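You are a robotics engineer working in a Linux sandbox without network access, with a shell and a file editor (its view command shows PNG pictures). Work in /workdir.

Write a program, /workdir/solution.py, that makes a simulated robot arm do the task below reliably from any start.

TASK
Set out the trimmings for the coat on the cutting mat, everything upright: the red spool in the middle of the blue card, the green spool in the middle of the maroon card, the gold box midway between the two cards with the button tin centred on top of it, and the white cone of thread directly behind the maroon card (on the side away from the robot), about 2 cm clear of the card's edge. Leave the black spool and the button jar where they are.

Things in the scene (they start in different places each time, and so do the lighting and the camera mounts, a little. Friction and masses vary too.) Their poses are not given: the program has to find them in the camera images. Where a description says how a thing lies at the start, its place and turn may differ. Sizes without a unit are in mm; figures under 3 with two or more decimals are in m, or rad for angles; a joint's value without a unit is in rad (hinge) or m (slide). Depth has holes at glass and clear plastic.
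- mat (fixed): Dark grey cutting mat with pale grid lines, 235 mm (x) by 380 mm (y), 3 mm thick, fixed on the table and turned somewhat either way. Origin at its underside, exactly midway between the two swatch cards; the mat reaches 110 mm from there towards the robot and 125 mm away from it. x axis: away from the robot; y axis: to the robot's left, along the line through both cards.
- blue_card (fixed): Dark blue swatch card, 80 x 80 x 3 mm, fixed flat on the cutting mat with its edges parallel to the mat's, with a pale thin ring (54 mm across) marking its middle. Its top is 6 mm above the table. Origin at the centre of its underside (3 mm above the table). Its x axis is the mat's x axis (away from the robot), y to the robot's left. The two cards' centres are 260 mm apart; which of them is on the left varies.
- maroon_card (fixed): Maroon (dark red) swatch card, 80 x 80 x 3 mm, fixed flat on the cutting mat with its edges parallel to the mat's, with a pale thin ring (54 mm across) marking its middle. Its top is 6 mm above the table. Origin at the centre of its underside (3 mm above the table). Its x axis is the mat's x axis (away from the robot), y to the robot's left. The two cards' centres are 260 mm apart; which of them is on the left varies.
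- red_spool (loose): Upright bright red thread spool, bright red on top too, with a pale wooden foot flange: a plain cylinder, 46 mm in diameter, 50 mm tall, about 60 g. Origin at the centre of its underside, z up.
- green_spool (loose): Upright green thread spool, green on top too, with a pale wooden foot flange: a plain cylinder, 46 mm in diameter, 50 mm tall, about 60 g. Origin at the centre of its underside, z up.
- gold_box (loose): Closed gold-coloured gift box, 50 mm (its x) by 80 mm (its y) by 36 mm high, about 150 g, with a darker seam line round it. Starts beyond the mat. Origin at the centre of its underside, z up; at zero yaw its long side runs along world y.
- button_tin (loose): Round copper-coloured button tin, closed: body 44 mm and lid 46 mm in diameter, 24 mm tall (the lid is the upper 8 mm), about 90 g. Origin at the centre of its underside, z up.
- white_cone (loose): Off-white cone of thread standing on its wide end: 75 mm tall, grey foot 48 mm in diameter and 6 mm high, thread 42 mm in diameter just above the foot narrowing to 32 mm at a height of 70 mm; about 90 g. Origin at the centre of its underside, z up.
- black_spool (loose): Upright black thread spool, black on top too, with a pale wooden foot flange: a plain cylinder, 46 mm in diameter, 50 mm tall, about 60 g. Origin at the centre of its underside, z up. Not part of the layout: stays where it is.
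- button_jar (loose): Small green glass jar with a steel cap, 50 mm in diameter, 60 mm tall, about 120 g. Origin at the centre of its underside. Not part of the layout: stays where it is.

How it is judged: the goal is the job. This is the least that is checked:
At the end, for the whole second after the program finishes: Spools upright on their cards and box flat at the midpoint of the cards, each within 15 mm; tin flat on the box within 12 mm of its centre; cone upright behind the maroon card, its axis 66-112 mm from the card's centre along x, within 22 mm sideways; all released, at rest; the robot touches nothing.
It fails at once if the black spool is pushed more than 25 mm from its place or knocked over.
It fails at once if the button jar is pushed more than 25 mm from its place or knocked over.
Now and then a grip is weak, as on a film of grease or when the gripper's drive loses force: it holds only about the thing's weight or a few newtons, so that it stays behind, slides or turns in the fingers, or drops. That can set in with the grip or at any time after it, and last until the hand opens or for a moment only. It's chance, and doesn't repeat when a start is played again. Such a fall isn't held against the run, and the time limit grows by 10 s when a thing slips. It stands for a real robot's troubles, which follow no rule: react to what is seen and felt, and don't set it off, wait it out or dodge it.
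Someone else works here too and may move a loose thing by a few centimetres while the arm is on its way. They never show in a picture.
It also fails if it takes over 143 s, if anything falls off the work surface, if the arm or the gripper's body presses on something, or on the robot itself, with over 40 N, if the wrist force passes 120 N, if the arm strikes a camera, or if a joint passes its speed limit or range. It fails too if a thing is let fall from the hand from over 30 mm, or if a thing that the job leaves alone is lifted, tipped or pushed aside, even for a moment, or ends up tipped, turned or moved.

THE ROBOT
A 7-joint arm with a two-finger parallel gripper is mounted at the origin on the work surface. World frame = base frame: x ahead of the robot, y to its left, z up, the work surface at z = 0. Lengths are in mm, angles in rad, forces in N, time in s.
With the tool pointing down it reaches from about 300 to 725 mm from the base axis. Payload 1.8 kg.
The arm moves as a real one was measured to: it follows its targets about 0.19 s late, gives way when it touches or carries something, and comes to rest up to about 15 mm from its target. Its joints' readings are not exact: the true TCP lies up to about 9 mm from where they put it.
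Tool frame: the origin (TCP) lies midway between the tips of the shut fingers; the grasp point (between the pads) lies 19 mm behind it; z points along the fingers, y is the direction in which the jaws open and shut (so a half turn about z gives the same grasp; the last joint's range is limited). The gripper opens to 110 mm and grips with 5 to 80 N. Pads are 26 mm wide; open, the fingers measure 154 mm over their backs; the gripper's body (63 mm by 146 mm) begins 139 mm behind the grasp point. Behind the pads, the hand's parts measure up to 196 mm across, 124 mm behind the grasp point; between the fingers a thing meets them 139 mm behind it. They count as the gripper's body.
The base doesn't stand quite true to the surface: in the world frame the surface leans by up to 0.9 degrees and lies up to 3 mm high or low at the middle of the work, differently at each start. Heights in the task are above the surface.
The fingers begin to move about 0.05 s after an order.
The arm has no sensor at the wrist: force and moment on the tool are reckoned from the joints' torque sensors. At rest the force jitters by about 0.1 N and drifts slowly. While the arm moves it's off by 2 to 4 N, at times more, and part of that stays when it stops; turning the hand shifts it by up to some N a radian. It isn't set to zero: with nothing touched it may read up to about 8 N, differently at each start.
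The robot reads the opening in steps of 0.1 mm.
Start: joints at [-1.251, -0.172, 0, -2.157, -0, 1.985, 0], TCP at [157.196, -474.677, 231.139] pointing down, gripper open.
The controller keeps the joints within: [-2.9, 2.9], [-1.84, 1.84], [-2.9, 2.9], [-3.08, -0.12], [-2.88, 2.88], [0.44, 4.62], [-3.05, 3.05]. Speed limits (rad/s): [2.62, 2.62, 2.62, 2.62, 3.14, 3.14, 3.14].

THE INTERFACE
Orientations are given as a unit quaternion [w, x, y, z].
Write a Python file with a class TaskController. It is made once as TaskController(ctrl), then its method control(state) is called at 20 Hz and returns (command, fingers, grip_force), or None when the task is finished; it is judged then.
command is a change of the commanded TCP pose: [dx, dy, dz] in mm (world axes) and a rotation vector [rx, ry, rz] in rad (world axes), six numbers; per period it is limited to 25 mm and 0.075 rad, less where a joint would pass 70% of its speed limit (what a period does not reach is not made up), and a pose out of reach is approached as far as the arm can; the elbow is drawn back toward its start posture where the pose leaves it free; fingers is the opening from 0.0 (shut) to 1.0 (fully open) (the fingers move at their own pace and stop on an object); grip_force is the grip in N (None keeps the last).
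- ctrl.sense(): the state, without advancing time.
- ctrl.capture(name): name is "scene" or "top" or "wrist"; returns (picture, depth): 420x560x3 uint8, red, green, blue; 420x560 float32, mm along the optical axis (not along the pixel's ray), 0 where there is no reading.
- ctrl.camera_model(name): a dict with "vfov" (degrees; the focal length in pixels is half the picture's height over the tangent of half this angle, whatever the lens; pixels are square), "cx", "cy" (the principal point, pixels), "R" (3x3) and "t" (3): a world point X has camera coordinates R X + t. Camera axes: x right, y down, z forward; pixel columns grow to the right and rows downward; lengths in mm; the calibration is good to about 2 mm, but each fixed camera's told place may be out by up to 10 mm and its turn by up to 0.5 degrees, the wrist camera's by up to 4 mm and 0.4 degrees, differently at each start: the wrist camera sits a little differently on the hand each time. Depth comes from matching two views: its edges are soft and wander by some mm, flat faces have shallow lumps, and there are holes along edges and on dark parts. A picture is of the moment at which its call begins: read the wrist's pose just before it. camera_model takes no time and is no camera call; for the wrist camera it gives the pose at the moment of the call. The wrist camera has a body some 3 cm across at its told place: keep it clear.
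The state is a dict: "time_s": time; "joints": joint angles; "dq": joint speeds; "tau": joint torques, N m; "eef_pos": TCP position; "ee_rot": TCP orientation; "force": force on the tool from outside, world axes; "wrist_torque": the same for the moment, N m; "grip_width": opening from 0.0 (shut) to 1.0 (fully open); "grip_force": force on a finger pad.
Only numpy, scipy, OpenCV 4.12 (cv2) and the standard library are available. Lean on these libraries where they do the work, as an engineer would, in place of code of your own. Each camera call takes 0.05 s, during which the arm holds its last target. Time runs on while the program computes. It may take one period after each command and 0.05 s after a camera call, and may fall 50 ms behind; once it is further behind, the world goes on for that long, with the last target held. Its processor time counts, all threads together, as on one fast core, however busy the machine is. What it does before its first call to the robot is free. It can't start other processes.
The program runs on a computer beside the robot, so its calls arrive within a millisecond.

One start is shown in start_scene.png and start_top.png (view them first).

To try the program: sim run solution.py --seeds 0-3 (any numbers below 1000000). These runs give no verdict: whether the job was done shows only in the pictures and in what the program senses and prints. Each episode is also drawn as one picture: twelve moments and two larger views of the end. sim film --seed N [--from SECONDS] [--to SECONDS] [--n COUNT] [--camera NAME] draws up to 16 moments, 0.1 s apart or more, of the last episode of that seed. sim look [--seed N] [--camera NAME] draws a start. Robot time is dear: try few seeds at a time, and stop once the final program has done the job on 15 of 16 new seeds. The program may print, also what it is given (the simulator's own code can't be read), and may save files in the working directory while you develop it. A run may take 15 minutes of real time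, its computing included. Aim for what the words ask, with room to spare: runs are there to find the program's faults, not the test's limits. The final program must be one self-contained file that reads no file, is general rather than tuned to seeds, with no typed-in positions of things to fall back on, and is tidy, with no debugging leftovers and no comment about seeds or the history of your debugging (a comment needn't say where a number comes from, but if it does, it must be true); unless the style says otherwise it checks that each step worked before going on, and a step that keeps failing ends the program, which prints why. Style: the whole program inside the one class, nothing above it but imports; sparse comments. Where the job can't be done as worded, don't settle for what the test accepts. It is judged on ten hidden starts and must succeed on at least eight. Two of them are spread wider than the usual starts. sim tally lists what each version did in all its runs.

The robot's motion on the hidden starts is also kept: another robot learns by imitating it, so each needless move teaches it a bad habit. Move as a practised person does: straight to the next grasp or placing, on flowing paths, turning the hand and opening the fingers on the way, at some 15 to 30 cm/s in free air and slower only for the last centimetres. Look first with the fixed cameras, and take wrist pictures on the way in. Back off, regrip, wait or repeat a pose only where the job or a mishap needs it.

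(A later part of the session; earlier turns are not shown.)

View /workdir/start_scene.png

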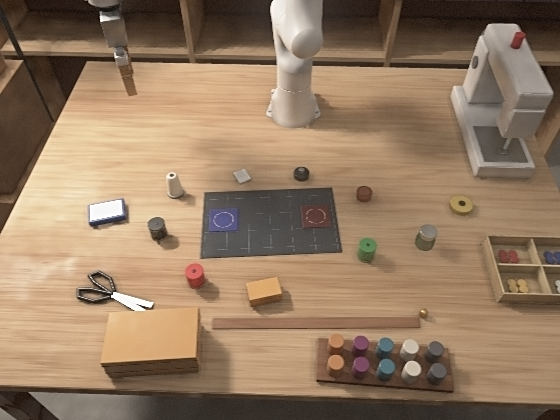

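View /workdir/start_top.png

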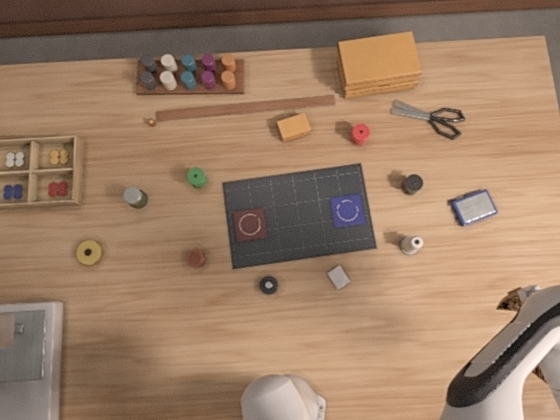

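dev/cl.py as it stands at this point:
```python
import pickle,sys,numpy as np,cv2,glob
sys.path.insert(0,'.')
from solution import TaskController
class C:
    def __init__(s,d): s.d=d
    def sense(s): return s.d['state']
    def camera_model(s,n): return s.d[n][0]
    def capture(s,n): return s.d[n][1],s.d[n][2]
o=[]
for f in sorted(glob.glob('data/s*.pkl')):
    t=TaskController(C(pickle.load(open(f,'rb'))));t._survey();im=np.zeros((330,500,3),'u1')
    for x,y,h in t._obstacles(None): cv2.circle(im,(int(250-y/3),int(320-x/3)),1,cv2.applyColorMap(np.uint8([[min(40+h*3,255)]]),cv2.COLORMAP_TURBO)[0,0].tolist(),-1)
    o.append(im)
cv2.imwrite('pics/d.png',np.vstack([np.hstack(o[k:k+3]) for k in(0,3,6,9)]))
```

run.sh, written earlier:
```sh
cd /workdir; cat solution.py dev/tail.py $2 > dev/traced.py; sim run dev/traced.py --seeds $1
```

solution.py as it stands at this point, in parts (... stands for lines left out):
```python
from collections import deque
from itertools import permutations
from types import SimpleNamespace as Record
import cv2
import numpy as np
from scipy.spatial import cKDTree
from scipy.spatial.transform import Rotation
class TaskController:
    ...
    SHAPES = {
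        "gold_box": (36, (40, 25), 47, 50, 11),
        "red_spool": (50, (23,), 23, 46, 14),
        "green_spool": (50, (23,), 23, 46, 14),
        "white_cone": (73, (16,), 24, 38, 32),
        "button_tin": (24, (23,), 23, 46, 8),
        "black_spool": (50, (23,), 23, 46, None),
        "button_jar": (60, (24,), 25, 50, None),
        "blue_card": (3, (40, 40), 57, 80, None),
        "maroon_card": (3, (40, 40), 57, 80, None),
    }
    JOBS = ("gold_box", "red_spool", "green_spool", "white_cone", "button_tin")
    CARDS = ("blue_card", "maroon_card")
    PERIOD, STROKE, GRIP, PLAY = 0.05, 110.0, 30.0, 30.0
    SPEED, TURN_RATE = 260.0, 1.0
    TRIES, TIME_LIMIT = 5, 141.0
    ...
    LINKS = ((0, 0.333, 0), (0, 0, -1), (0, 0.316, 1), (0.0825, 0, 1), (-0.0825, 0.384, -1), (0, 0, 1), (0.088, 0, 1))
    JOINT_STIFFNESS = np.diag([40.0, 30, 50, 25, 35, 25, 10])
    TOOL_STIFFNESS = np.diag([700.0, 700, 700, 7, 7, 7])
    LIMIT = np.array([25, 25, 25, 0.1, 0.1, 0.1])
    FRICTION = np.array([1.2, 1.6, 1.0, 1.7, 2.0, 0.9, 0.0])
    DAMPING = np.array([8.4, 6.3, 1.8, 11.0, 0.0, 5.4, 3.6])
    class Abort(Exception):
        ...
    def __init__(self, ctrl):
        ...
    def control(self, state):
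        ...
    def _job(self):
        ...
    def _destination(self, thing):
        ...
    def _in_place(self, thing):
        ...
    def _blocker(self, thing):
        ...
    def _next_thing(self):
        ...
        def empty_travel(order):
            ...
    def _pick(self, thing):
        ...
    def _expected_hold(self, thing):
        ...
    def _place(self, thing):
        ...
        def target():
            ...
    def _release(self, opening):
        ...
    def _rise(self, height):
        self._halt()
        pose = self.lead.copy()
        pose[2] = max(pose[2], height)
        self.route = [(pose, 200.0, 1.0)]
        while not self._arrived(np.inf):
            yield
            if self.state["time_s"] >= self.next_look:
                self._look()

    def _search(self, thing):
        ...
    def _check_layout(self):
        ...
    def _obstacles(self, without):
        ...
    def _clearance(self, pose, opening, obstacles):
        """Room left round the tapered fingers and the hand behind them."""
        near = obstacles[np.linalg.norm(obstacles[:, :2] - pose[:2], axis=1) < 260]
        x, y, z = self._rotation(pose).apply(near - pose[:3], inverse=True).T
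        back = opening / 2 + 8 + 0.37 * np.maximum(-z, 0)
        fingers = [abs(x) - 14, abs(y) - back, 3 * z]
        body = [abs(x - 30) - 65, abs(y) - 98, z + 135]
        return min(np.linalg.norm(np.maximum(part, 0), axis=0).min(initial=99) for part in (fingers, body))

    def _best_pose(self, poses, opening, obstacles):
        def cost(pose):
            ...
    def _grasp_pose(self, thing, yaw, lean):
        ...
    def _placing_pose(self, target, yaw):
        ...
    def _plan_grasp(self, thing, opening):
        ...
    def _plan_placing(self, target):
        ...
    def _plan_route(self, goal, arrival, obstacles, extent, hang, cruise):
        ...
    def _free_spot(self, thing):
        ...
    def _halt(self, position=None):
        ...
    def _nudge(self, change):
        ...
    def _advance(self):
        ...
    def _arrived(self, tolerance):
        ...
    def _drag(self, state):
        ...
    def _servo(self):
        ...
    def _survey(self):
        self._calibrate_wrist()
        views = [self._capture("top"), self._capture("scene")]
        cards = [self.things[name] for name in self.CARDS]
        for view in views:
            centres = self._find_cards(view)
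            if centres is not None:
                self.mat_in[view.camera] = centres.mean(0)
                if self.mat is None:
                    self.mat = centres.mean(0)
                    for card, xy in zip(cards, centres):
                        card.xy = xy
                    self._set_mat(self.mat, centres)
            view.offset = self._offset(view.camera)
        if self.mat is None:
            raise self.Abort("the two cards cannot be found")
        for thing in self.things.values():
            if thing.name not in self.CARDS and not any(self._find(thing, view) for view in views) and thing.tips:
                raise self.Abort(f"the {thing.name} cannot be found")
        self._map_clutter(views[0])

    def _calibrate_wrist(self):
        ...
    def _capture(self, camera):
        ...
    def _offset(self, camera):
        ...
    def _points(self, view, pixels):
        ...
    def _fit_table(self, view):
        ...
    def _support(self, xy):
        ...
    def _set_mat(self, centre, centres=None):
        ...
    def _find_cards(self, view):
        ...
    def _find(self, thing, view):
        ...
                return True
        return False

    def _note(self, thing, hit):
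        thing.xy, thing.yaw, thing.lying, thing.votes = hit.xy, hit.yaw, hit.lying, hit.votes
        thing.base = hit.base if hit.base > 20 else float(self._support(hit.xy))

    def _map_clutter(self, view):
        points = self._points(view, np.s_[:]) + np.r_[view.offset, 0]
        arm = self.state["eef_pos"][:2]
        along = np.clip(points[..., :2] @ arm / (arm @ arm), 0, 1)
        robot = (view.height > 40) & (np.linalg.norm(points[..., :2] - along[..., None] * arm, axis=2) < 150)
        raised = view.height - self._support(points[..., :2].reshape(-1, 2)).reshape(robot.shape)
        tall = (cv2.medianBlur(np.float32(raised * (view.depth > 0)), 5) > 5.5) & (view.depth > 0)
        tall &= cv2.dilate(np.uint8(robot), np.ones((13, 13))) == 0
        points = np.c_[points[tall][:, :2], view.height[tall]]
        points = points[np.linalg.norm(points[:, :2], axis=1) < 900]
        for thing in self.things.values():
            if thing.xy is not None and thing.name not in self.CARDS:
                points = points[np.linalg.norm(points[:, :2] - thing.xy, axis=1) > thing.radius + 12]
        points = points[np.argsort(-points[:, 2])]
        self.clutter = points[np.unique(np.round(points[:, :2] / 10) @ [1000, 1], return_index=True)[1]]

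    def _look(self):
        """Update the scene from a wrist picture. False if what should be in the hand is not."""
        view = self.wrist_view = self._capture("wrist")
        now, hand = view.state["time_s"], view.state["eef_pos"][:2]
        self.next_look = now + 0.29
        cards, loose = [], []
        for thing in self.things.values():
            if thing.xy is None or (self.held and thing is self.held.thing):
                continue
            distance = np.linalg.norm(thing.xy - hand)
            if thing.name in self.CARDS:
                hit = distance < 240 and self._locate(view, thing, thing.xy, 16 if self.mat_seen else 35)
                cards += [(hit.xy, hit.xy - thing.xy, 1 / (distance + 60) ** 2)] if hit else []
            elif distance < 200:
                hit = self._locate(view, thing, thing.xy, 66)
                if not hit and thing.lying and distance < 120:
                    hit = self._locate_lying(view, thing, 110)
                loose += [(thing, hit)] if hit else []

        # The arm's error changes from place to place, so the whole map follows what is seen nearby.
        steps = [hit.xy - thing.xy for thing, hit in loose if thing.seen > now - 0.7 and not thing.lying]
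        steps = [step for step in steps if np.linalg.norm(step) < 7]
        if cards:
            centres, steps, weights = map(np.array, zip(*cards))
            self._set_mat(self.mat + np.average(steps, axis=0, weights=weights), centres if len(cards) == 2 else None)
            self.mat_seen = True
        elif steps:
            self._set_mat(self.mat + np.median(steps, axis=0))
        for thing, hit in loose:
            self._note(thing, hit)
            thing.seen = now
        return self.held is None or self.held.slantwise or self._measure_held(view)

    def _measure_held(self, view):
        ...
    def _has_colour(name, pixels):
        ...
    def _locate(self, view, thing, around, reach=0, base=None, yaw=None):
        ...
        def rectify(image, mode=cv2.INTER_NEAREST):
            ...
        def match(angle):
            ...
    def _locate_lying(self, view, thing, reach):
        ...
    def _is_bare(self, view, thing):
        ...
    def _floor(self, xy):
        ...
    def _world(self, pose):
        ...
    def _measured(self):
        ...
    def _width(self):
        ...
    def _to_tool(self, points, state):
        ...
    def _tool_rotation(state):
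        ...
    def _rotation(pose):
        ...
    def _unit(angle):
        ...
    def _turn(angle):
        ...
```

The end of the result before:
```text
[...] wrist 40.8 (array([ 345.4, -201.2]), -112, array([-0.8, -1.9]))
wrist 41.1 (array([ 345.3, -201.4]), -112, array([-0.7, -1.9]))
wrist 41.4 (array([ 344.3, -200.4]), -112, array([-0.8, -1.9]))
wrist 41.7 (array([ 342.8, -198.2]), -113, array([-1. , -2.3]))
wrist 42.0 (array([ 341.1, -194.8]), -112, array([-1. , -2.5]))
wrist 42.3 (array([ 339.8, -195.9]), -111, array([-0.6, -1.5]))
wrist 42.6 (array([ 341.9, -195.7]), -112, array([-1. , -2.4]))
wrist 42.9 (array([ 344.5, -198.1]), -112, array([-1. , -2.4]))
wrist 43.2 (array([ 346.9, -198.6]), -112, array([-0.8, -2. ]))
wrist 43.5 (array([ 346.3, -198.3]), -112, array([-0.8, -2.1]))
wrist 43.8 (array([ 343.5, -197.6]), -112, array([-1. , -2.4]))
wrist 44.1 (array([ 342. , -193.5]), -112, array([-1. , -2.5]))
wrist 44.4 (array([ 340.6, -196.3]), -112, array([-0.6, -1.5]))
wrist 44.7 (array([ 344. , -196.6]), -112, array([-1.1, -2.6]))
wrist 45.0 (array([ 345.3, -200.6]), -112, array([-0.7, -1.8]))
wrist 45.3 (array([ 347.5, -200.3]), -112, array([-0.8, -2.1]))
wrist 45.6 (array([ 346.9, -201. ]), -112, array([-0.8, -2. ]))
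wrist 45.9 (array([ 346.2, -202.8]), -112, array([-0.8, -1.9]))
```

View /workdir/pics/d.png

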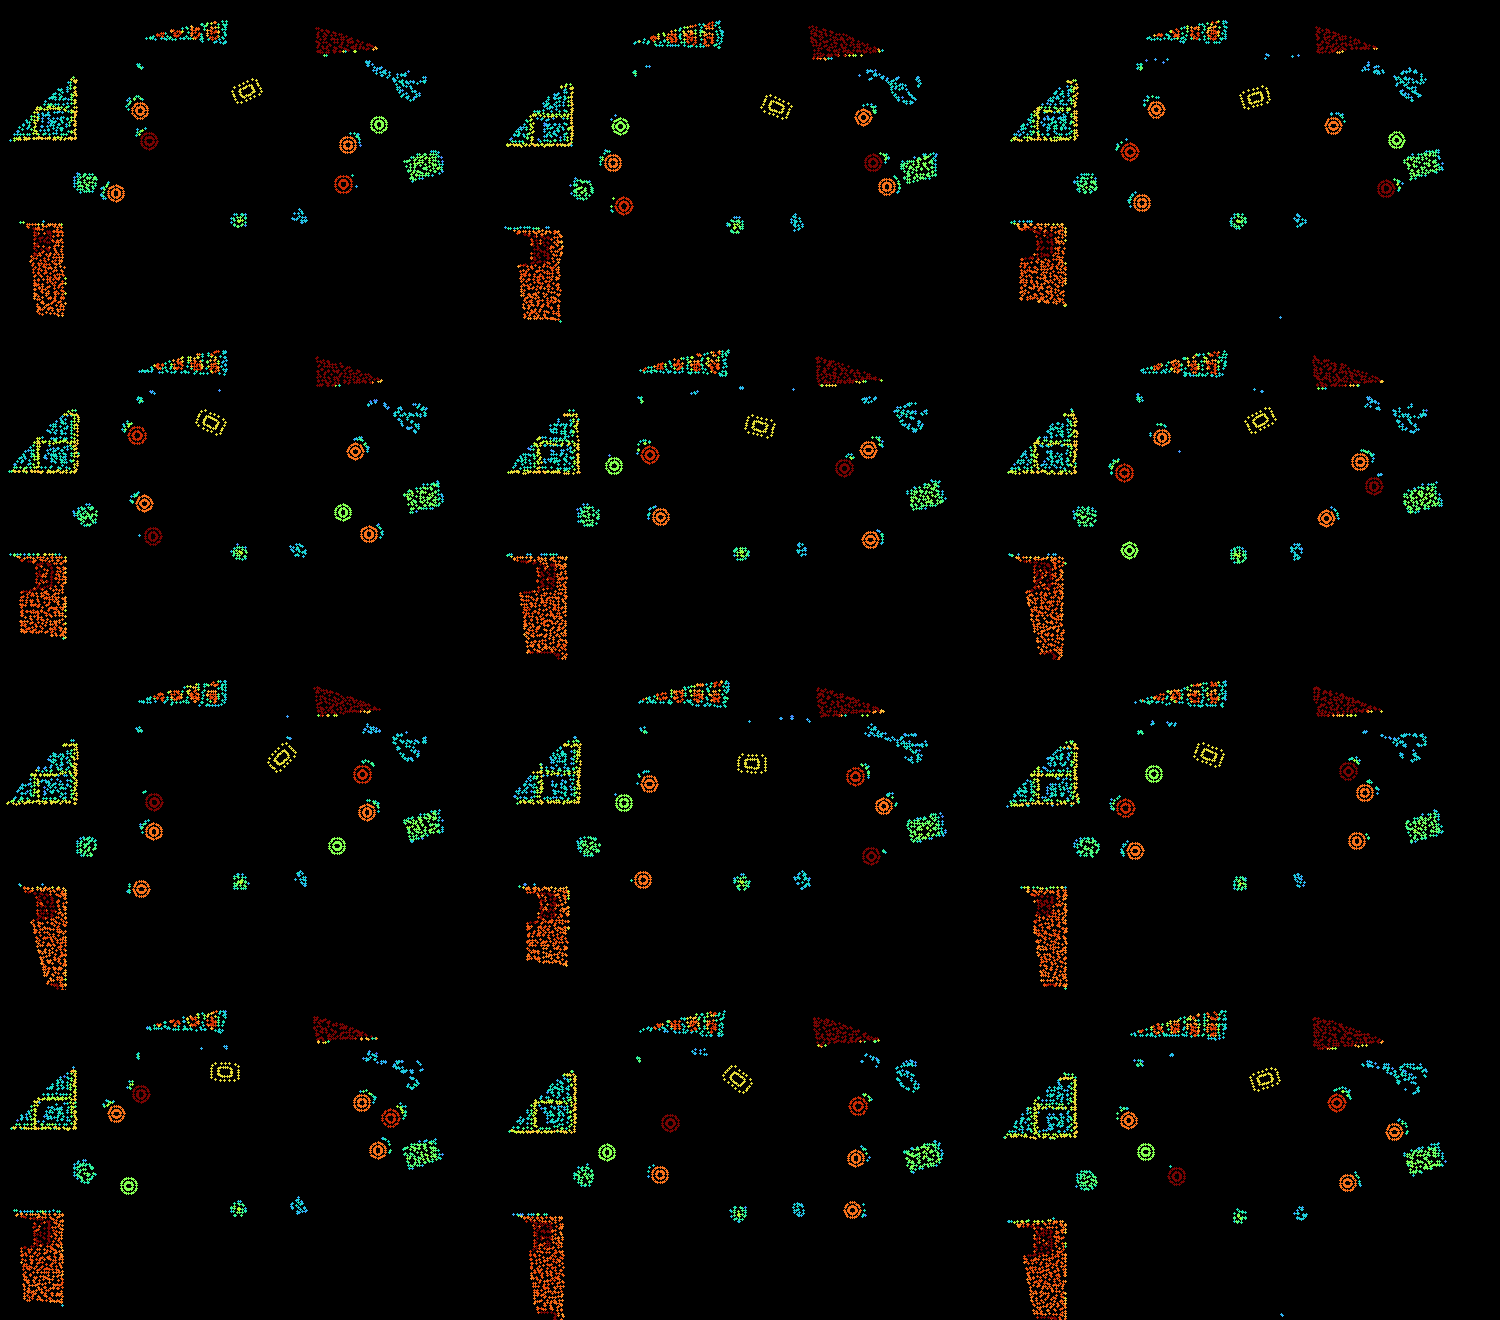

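```bash
cd /workdir; python3 - <<'E'
s=open('solution.py').read()
def between(a,b,new):
    global s
    i=s.index(a); j=s.index(b,i); s=s[:i]+new+s[j:]
def rep(a,b):
    global s
    assert s.count(a)==1,(a,s.count(a)); s=s.replace(a,b)
between("    def _map_clutter(","    def _look(",'''    def _map_clutter(self, view, lowest):
        """Points on whatever else stands on the table, the robot left out."""
        xy = self._points(view, np.s_[:])[..., :2] + view.offset
        arm = self.state["eef_pos"][:2]
        along = np.clip(xy @ arm / (arm @ arm), 0, 1)
        robot = (view.height > 40) & (np.linalg.norm(xy - along[..., None] * arm, axis=2) < 150)
        raised = (view.height - self._support(xy.reshape(-1, 2)).reshape(robot.shape)) * (view.depth > 0)
        keep = (cv2.medianBlur(np.float32(raised), 5) > lowest) & (view.depth > 0)
        keep &= cv2.dilate(np.uint8(robot), np.ones((13, 13))) == 0
        points = np.c_[xy[keep], view.height[keep]]
        points = points[(np.linalg.norm(points[:, :2], axis=1) < 900) & (points[:, 0] > 0)]
        eye = view.origin + np.r_[view.offset, 0]
        for thing in self.things.values():
            if thing.xy is not None and thing.name not in self.CARDS:
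                # Soft edges smear a thing along the camera's rays.
                at_top = eye + (points - eye) * (eye[2] - thing.height) / (eye[2] - points[:, 2:])
                gaps = [np.linalg.norm(p[:, :2] - thing.xy, axis=1) for p in (points, at_top)]
                points = points[np.minimum(*gaps) > thing.radius + 9]
        points = points[np.argsort(-points[:, 2])]
        return points[np.unique(np.round(points[:, :2] / 10) @ [1000, 1], return_index=True)[1]]

''')
rep("        self._map_clutter(views[0])","        self.clutter = np.vstack([self._map_clutter(views[0], 5.5), self._map_clutter(views[1], 110)])")
open('solution.py','w').write(s)
E
python3 dev/cl.py; rm -f data/pic_*; sh dev/run.sh 5-7 dev/lay.py
```

View /workdir/pics/d.png

```text
seed 5: ran (76.44 s, 0.34 s of it while the program computed)
  peaks (forces smoothed over 0.04 s; joint_speed as a share of its limit): {'wrist_N': 14.53, 'joint_speed': 0.61}
  printed:
    /workdir/dev/traced.py:882: RuntimeWarning: invalid value encountered in divide
      tint = (pixels[:, 0] - pixels[:, 1]) / pixels.sum(1)
    The white_cone lies on its side.
    The red_spool lies on its side.
    The green_spool lies on its side.
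    run 481_3 cpu max 0.132
    5.08 PICKED white_cone True [345.1 290.5] err [-0.7  2.3  1.8] w 33.4 foot [-0.2  0.  31.7] 0.0
    14.03 LAID white_cone [338.8 212.6] top towards 125.3
    16.88 FOUND white_cone True [339.9 218.7] 126.1
    19.73 PICKED white_cone True [336.2 228.6] err [-0.2  0.3 -0.6] w 33.9 foot [28.  -0.  18.4] -49.5
    25.43 PLACED white_cone off [4.5 2.8 0. ] seen 19.1
    28.43 PICKED red_spool True [ 350.4 -365. ] err [-3.3 -2.6 -1. ] w 43.4 foot [-4.2  0.  12.8] 0.0
    40.33 LAID red_spool [ 428.3 -102.1] top towards 49.0
    43.38 FOUND red_spool True [417.7 -91.3] 52.8
    46.33 PICKED red_spool True [421.5 -89.7] err [ 1.8 -3.3  1.3] w 43.3 foot [-16.9  -0.   10.4] 43.1
    50.73 PLACED red_spool off [3.7 3.9 0. ] seen 50.7
    53.73 PICKED green_spool True [446.7 321. ] err [-0.1 -0.7 -0.8] w 43.5 foot [ 1.6  0.  13.1] 0.0
    64.18 LAID green_spool [446.4 303.5] top towards -30.1
    67.23 FOUND green_spool True [456.9 304.3] -31.9
    69.28 PICKED green_spool True [453.7 303.1] err [ 0.4 -1.1  0.1] w 43.2 foot [-23.9  -0.    4.1] 66.6
    73.93 PLACED green_spool off [ 0.8 -2.   0. ] seen 73.9
seed 6: stopped at 34.31 s: the arm or the gripper's body pressed on something with over 40 N (arm wrist2 on sewing_machine_c2) (34.31 s, 0.13 s of it while the program computed)
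  peaks (forces smoothed over 0.04 s; joint_speed as a share of its limit): {'wrist_N': 9.94, 'joint_speed': 0.54}
  printed:
    The white_cone lies on its side.
seed 7: ran (52.98 s, 0.23 s of it while the program computed)
  peaks (forces smoothed over 0.04 s; joint_speed as a share of its limit): {'wrist_N': 5.43, 'joint_speed': 0.37}
  printed:
    The white_cone lies on its side.
    The red_spool lies on its side.
    run 460_45 cpu max 0.131
    5.03 PICKED white_cone True [542.6 288.8] err [ 2.1 -0.3 -2.9] w 34.0 foot [-4.3  0.  26.6] 0.0
    14.28 LAID white_cone [556.8 163.5] top towards -83.8
    17.23 FOUND white_cone True [567.8 142.9] -86.2
    20.12 PICKED white_cone True [561.1 137.9] err [ 1.9 -0.5  0.8] w 32.6 foot [-26.8   0.   19.8] 49.4
    24.43 PLACED white_cone off [ 3.8 -1.5  0. ] seen 24.4
    27.62 PICKED red_spool True [452.5 290.5] err [-1.  -0.1 -0.9] w 43.5 foot [-1.5  0.  12.7] 0.0
    40.27 LAID red_spool [457.5 287.5] top towards 317.5
    43.23 FOUND red_spool True [465.4 289.9] -44.4
    45.62 PICKED red_spool True [462.3 285.6] err [ 1.4 -1.3  0.4] w 43.2 foot [22.1 -0.   9.3] -54.9
    50.98 PLACED red_spool off [-2.7 -6.8  0. ] seen 44.8
seed 5 drawn, picture: /workdir/pics/film_24_5.png
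seed 6 drawn, picture: /workdir/pics/film_24_6.png
seed 7 drawn, picture: /workdir/pics/film_24_7.png
3 run
```

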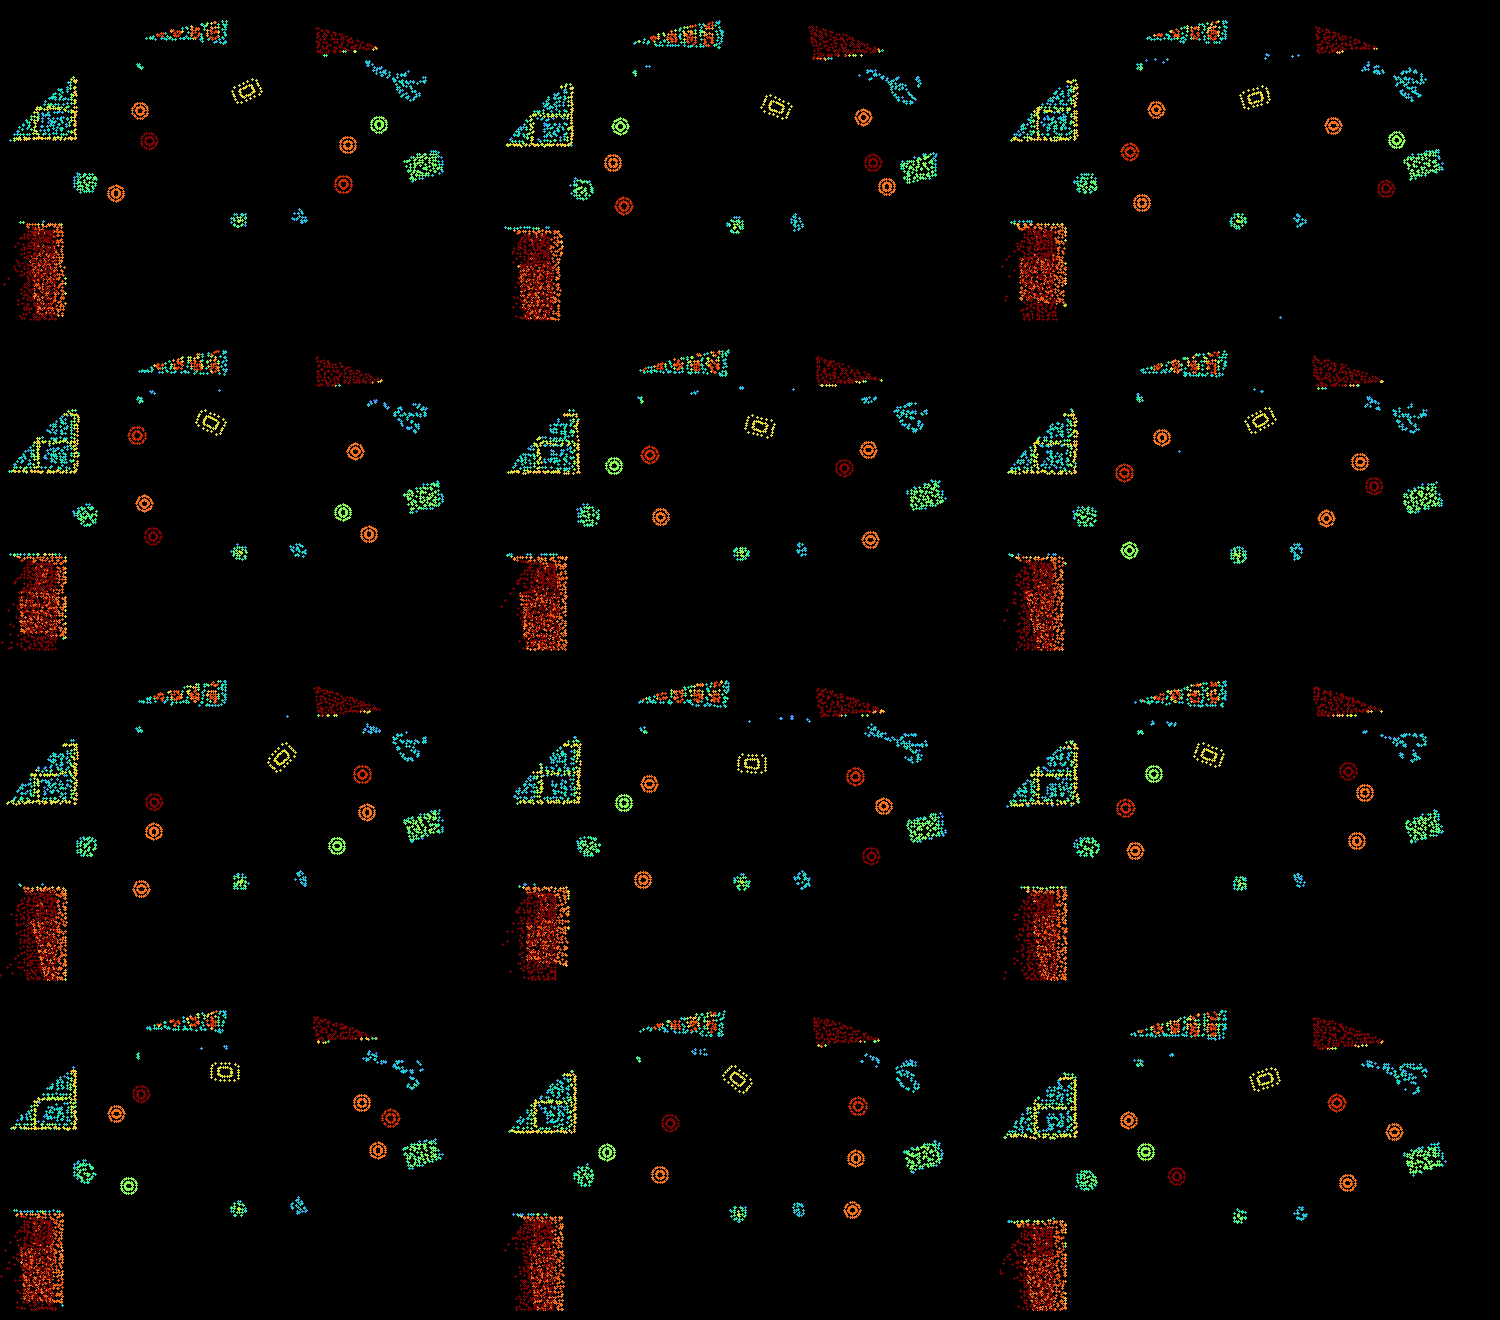

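View /workdir/pics/film_24_6.png

View /workdir/pics/film_24_5.png

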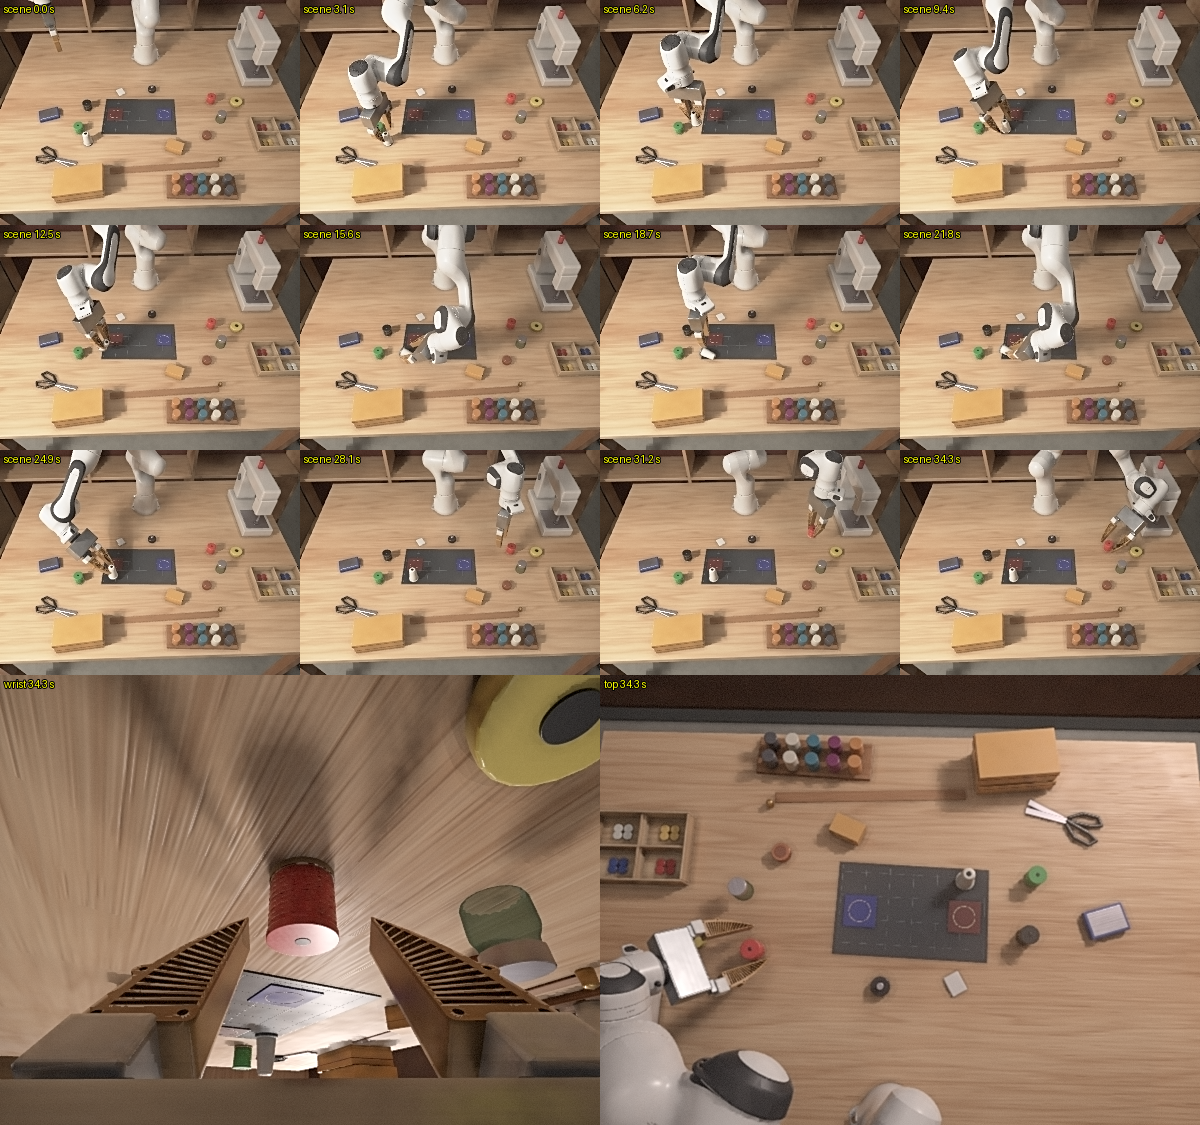

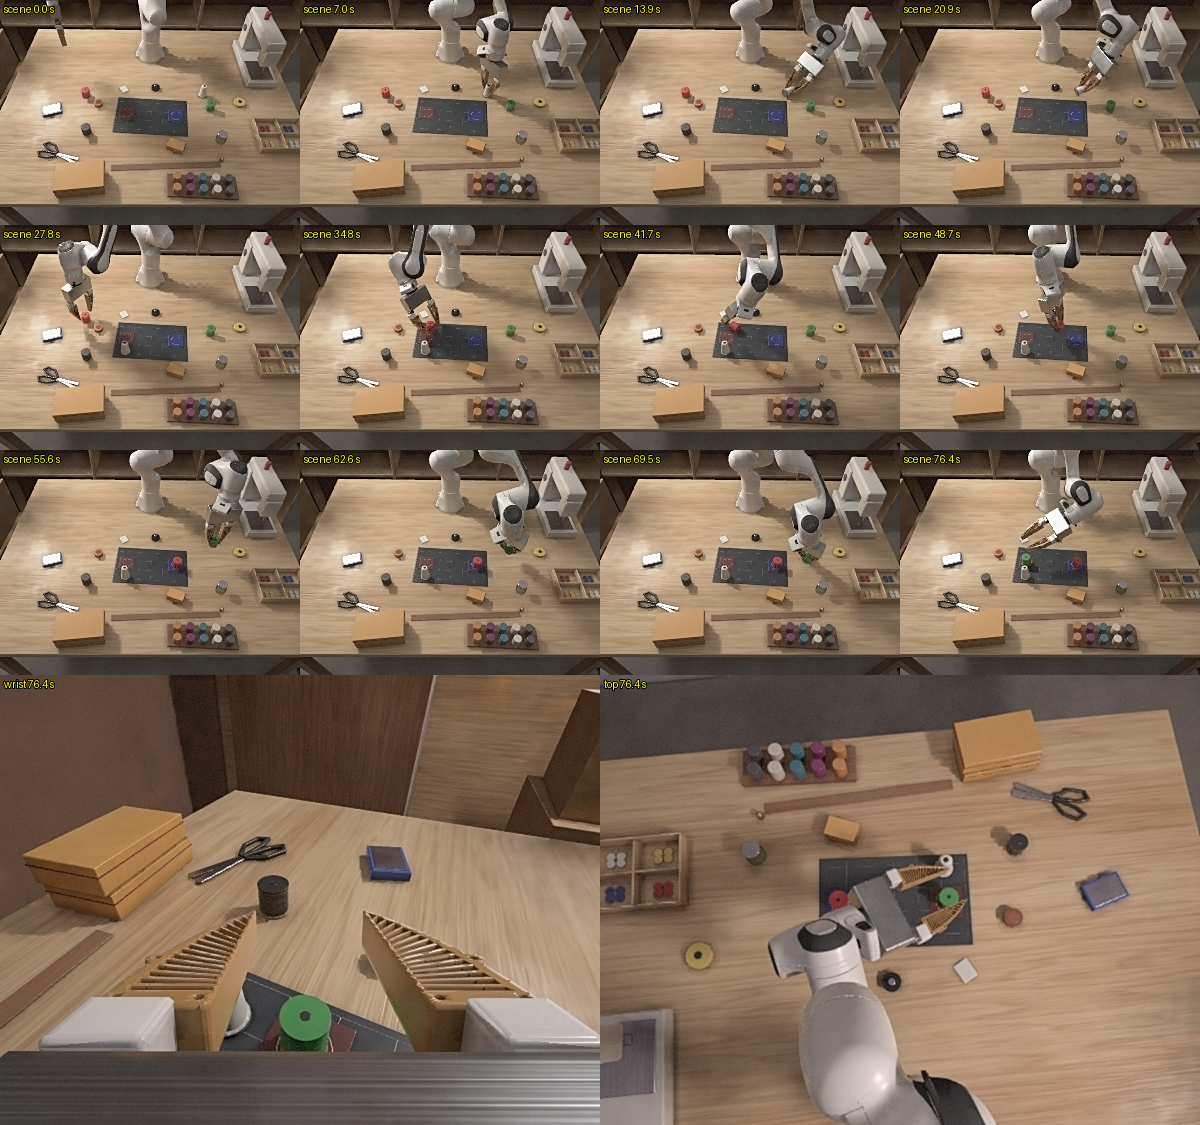

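```bash
cd /workdir; python3 - <<'E'
s=open('solution.py').read()
def rep(a,b):
    global s
    assert s.count(a)==1,(a,s.count(a)); s=s.replace(a,b)
rep("pixels.sum(1)\n","(pixels.sum(1) + 1)\n")
rep('''        """Room left round the tapered fingers and the hand behind them."""
        near = obstacles[np.linalg.norm(obstacles[:, :2] - pose[:2], axis=1) < 260]
''','''        """Room left round the tapered fingers, the hand behind them and the wrist."""
        near = obstacles[np.linalg.norm(obstacles[:, :2] - pose[:2], axis=1) < 220 + 400 * abs(pose[4])]
''')
rep('''        return min(np.linalg.norm(np.maximum(part, 0), axis=0).min(initial=99) for part in (fingers, body))''',
'''        wrist = [np.hypot(x, y) - 150, z + 270]
        return min(np.linalg.norm(np.maximum(part, 0), axis=0).min(initial=99) for part in (fingers, body, wrist))''')
rep('''        self.route = [(pose, 200.0, 1.0)]
''','''        self.route = [(pose, 200.0, 1.0), (pose * [1, 1, 1, 1, 0], 200.0, 1.0)]
''')
open('solution.py','w').write(s)
E
rm -f data/pic_* data/run_*; sh dev/run.sh 8-15 | grep -v -e PICKED.*True -e drawn
```

```text
seed 8: ran (30.55 s, 0.25 s of it while the program computed)
  peaks (forces smoothed over 0.04 s; joint_speed as a share of its limit): {'wrist_N': 8.32, 'joint_speed': 0.39}; upsets: ['red_spool was moved 16 mm at 7.4 s']
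  printed:
    Done: everything is in its place.
    run 437_77 cpu max 0.067
    6.32 PLACED gold_box off [-0.1 -2.8  0. ] seen 6.3
    11.17 PLACED red_spool off [ 0.4 -4.6  0. ] seen 11.2
    16.67 PLACED button_tin off [ 1.2 -1.3  0. ] seen 16.7
    22.37 PLACED green_spool off [ 1.9 -0.1  0. ] seen 22.4
    28.07 PLACED white_cone off [ 1.8 -0.1  0. ] seen 28.1
seed 9: ran (33.67 s, 0.23 s of it while the program computed)
  peaks (forces smoothed over 0.04 s; joint_speed as a share of its limit): {'wrist_N': 7.12, 'joint_speed': 0.39}; upsets: ['red_spool was moved 22 mm at 14.5 s']
  printed:
    Done: everything is in its place.
    run 522_-13 cpu max 0.077
    6.60 PLACED gold_box off [-0.6 -1.1  0. ] seen 6.6
    13.50 PLACED green_spool off [2.4 0.6 0. ] seen 13.5
    19.60 PLACED red_spool off [-0.7 -2.5  0. ] seen 19.6
    25.20 PLACED button_tin off [ 1.3 -0.3  0. ] seen 25.2
    31.20 PLACED white_cone off [ 2.9 -0.5  0. ] seen 31.2
seed 10: ran (29.86 s, 0.26 s of it while the program computed)
  peaks (forces smoothed over 0.04 s; joint_speed as a share of its limit): {'wrist_N': 6.97, 'joint_speed': 0.48}
  printed:
    Done: everything is in its place.
    run 480_-43 cpu max 0.073
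    6.56 PLACED gold_box off [-0.  -1.2  0. ] seen 6.6
    11.06 PLACED red_spool off [-0.8 -0.6  0. ] seen 11.1
    16.66 PLACED green_spool off [ 2.1 -2.   0. ] seen 16.7
    21.16 PLACED white_cone off [ 1.6 -0.9  0. ] seen 21.2
    27.36 PLACED button_tin off [ 2.7 -0.3  0. ] seen 27.4
seed 11: ran (31.55 s, 0.3 s of it while the program computed)
  peaks (forces smoothed over 0.04 s; joint_speed as a share of its limit): {'wrist_N': 9.21, 'joint_speed': 0.43}
  printed:
    Done: everything is in its place.
    run 437_-42 cpu max 0.077
    6.61 PLACED gold_box off [-4.  -1.6  0. ] seen 6.6
    12.31 PLACED red_spool off [-1.6 -1.8  0. ] seen 12.3
    17.71 PLACED button_tin off [1.  0.2 0. ] seen 17.7
    23.51 PLACED white_cone off [-1.9  0.   0. ] seen 23.5
    28.91 PLACED green_spool off [ 0.8 -0.6  0. ] seen 28.9
seed 12: ran (33.43 s, 0.28 s of it while the program computed)
  peaks (forces smoothed over 0.04 s; joint_speed as a share of its limit): {'wrist_N': 9.13, 'joint_speed': 0.37}
  printed:
    The gold_box is sliding in the fingers: setting it down for a new grip.
    Done: everything is in its place.
    run 448_33 cpu max 0.090
    6.40 PLACED gold_box off [80.8 13.4  0. ] seen 6.4
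    8.60 PLACED gold_box off [-2.1 -2.5  0. ] seen 8.6
    13.30 PLACED red_spool off [-2.3 -2.4  0. ] seen 13.3
    19.65 PLACED white_cone off [-0.5 -1.3  0. ] seen 19.6
    24.75 PLACED button_tin off [ 1.5 -1.4  0. ] seen 24.8
    30.80 PLACED green_spool off [ 0.8 -0.1  0. ] seen 30.8
seed 13: ran (32.8 s, 0.25 s of it while the program computed)
  peaks (forces smoothed over 0.04 s; joint_speed as a share of its limit): {'wrist_N': 7.46, 'joint_speed': 0.38}; upsets: ['red_spool was moved 32 mm at 7.4 s']
  printed:
    The button_tin slipped.
    Done: everything is in its place.
    run 500_14 cpu max 0.063
    6.31 PLACED gold_box off [-0.7 -2.6  0. ] seen 6.3
    12.76 PLACED red_spool off [ 4.5 -0.8  0. ] seen 12.8
    18.51 PLACED green_spool off [ 2.5 -1.9  0. ] seen 18.5
    23.31 PLACED white_cone off [ 5.  -2.1  0. ] seen 23.3
    26.31 PLACED button_tin off [100.5 274.9 -39. ] seen 26.3
    30.31 PLACED button_tin off [0.4 0.3 0. ] seen 30.3
seed 14: ran (29.77 s, 0.23 s of it while the program computed)
  peaks (forces smoothed over 0.04 s; joint_speed as a share of its limit): {'wrist_N': 9.62, 'joint_speed': 0.41}
  printed:
    Done: everything is in its place.
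    run 477_-19 cpu max 0.067
    6.20 PLACED gold_box off [-0.1 -3.9  0. ] seen 6.2
    11.90 PLACED red_spool off [0.9 0.8 0. ] seen 11.9
    17.60 PLACED green_spool off [0.9 0.7 0. ] seen 17.6
    22.60 PLACED white_cone off [-3.7 -1.4  0. ] seen 22.6
    27.30 PLACED button_tin off [1.  1.1 0. ] seen 27.3
seed 15: ran (29.75 s, 0.25 s of it while the program computed)
  peaks (forces smoothed over 0.04 s; joint_speed as a share of its limit): {'wrist_N': 8.31, 'joint_speed': 0.41}
  printed:
    Done: everything is in its place.
    run 466_22 cpu max 0.068
    6.56 PLACED gold_box off [-1.3 -3.1  0. ] seen 6.6
    12.41 PLACED button_tin off [ 2.1 -0.3  0. ] seen 12.4
    17.01 PLACED red_spool off [-1.2 -4.   0. ] seen 17.0
    22.61 PLACED white_cone off [-0.3 -0.   0. ] seen 22.6
    27.16 PLACED green_spool off [-3.7  0.9  0. ] seen 27.2
8 run
```

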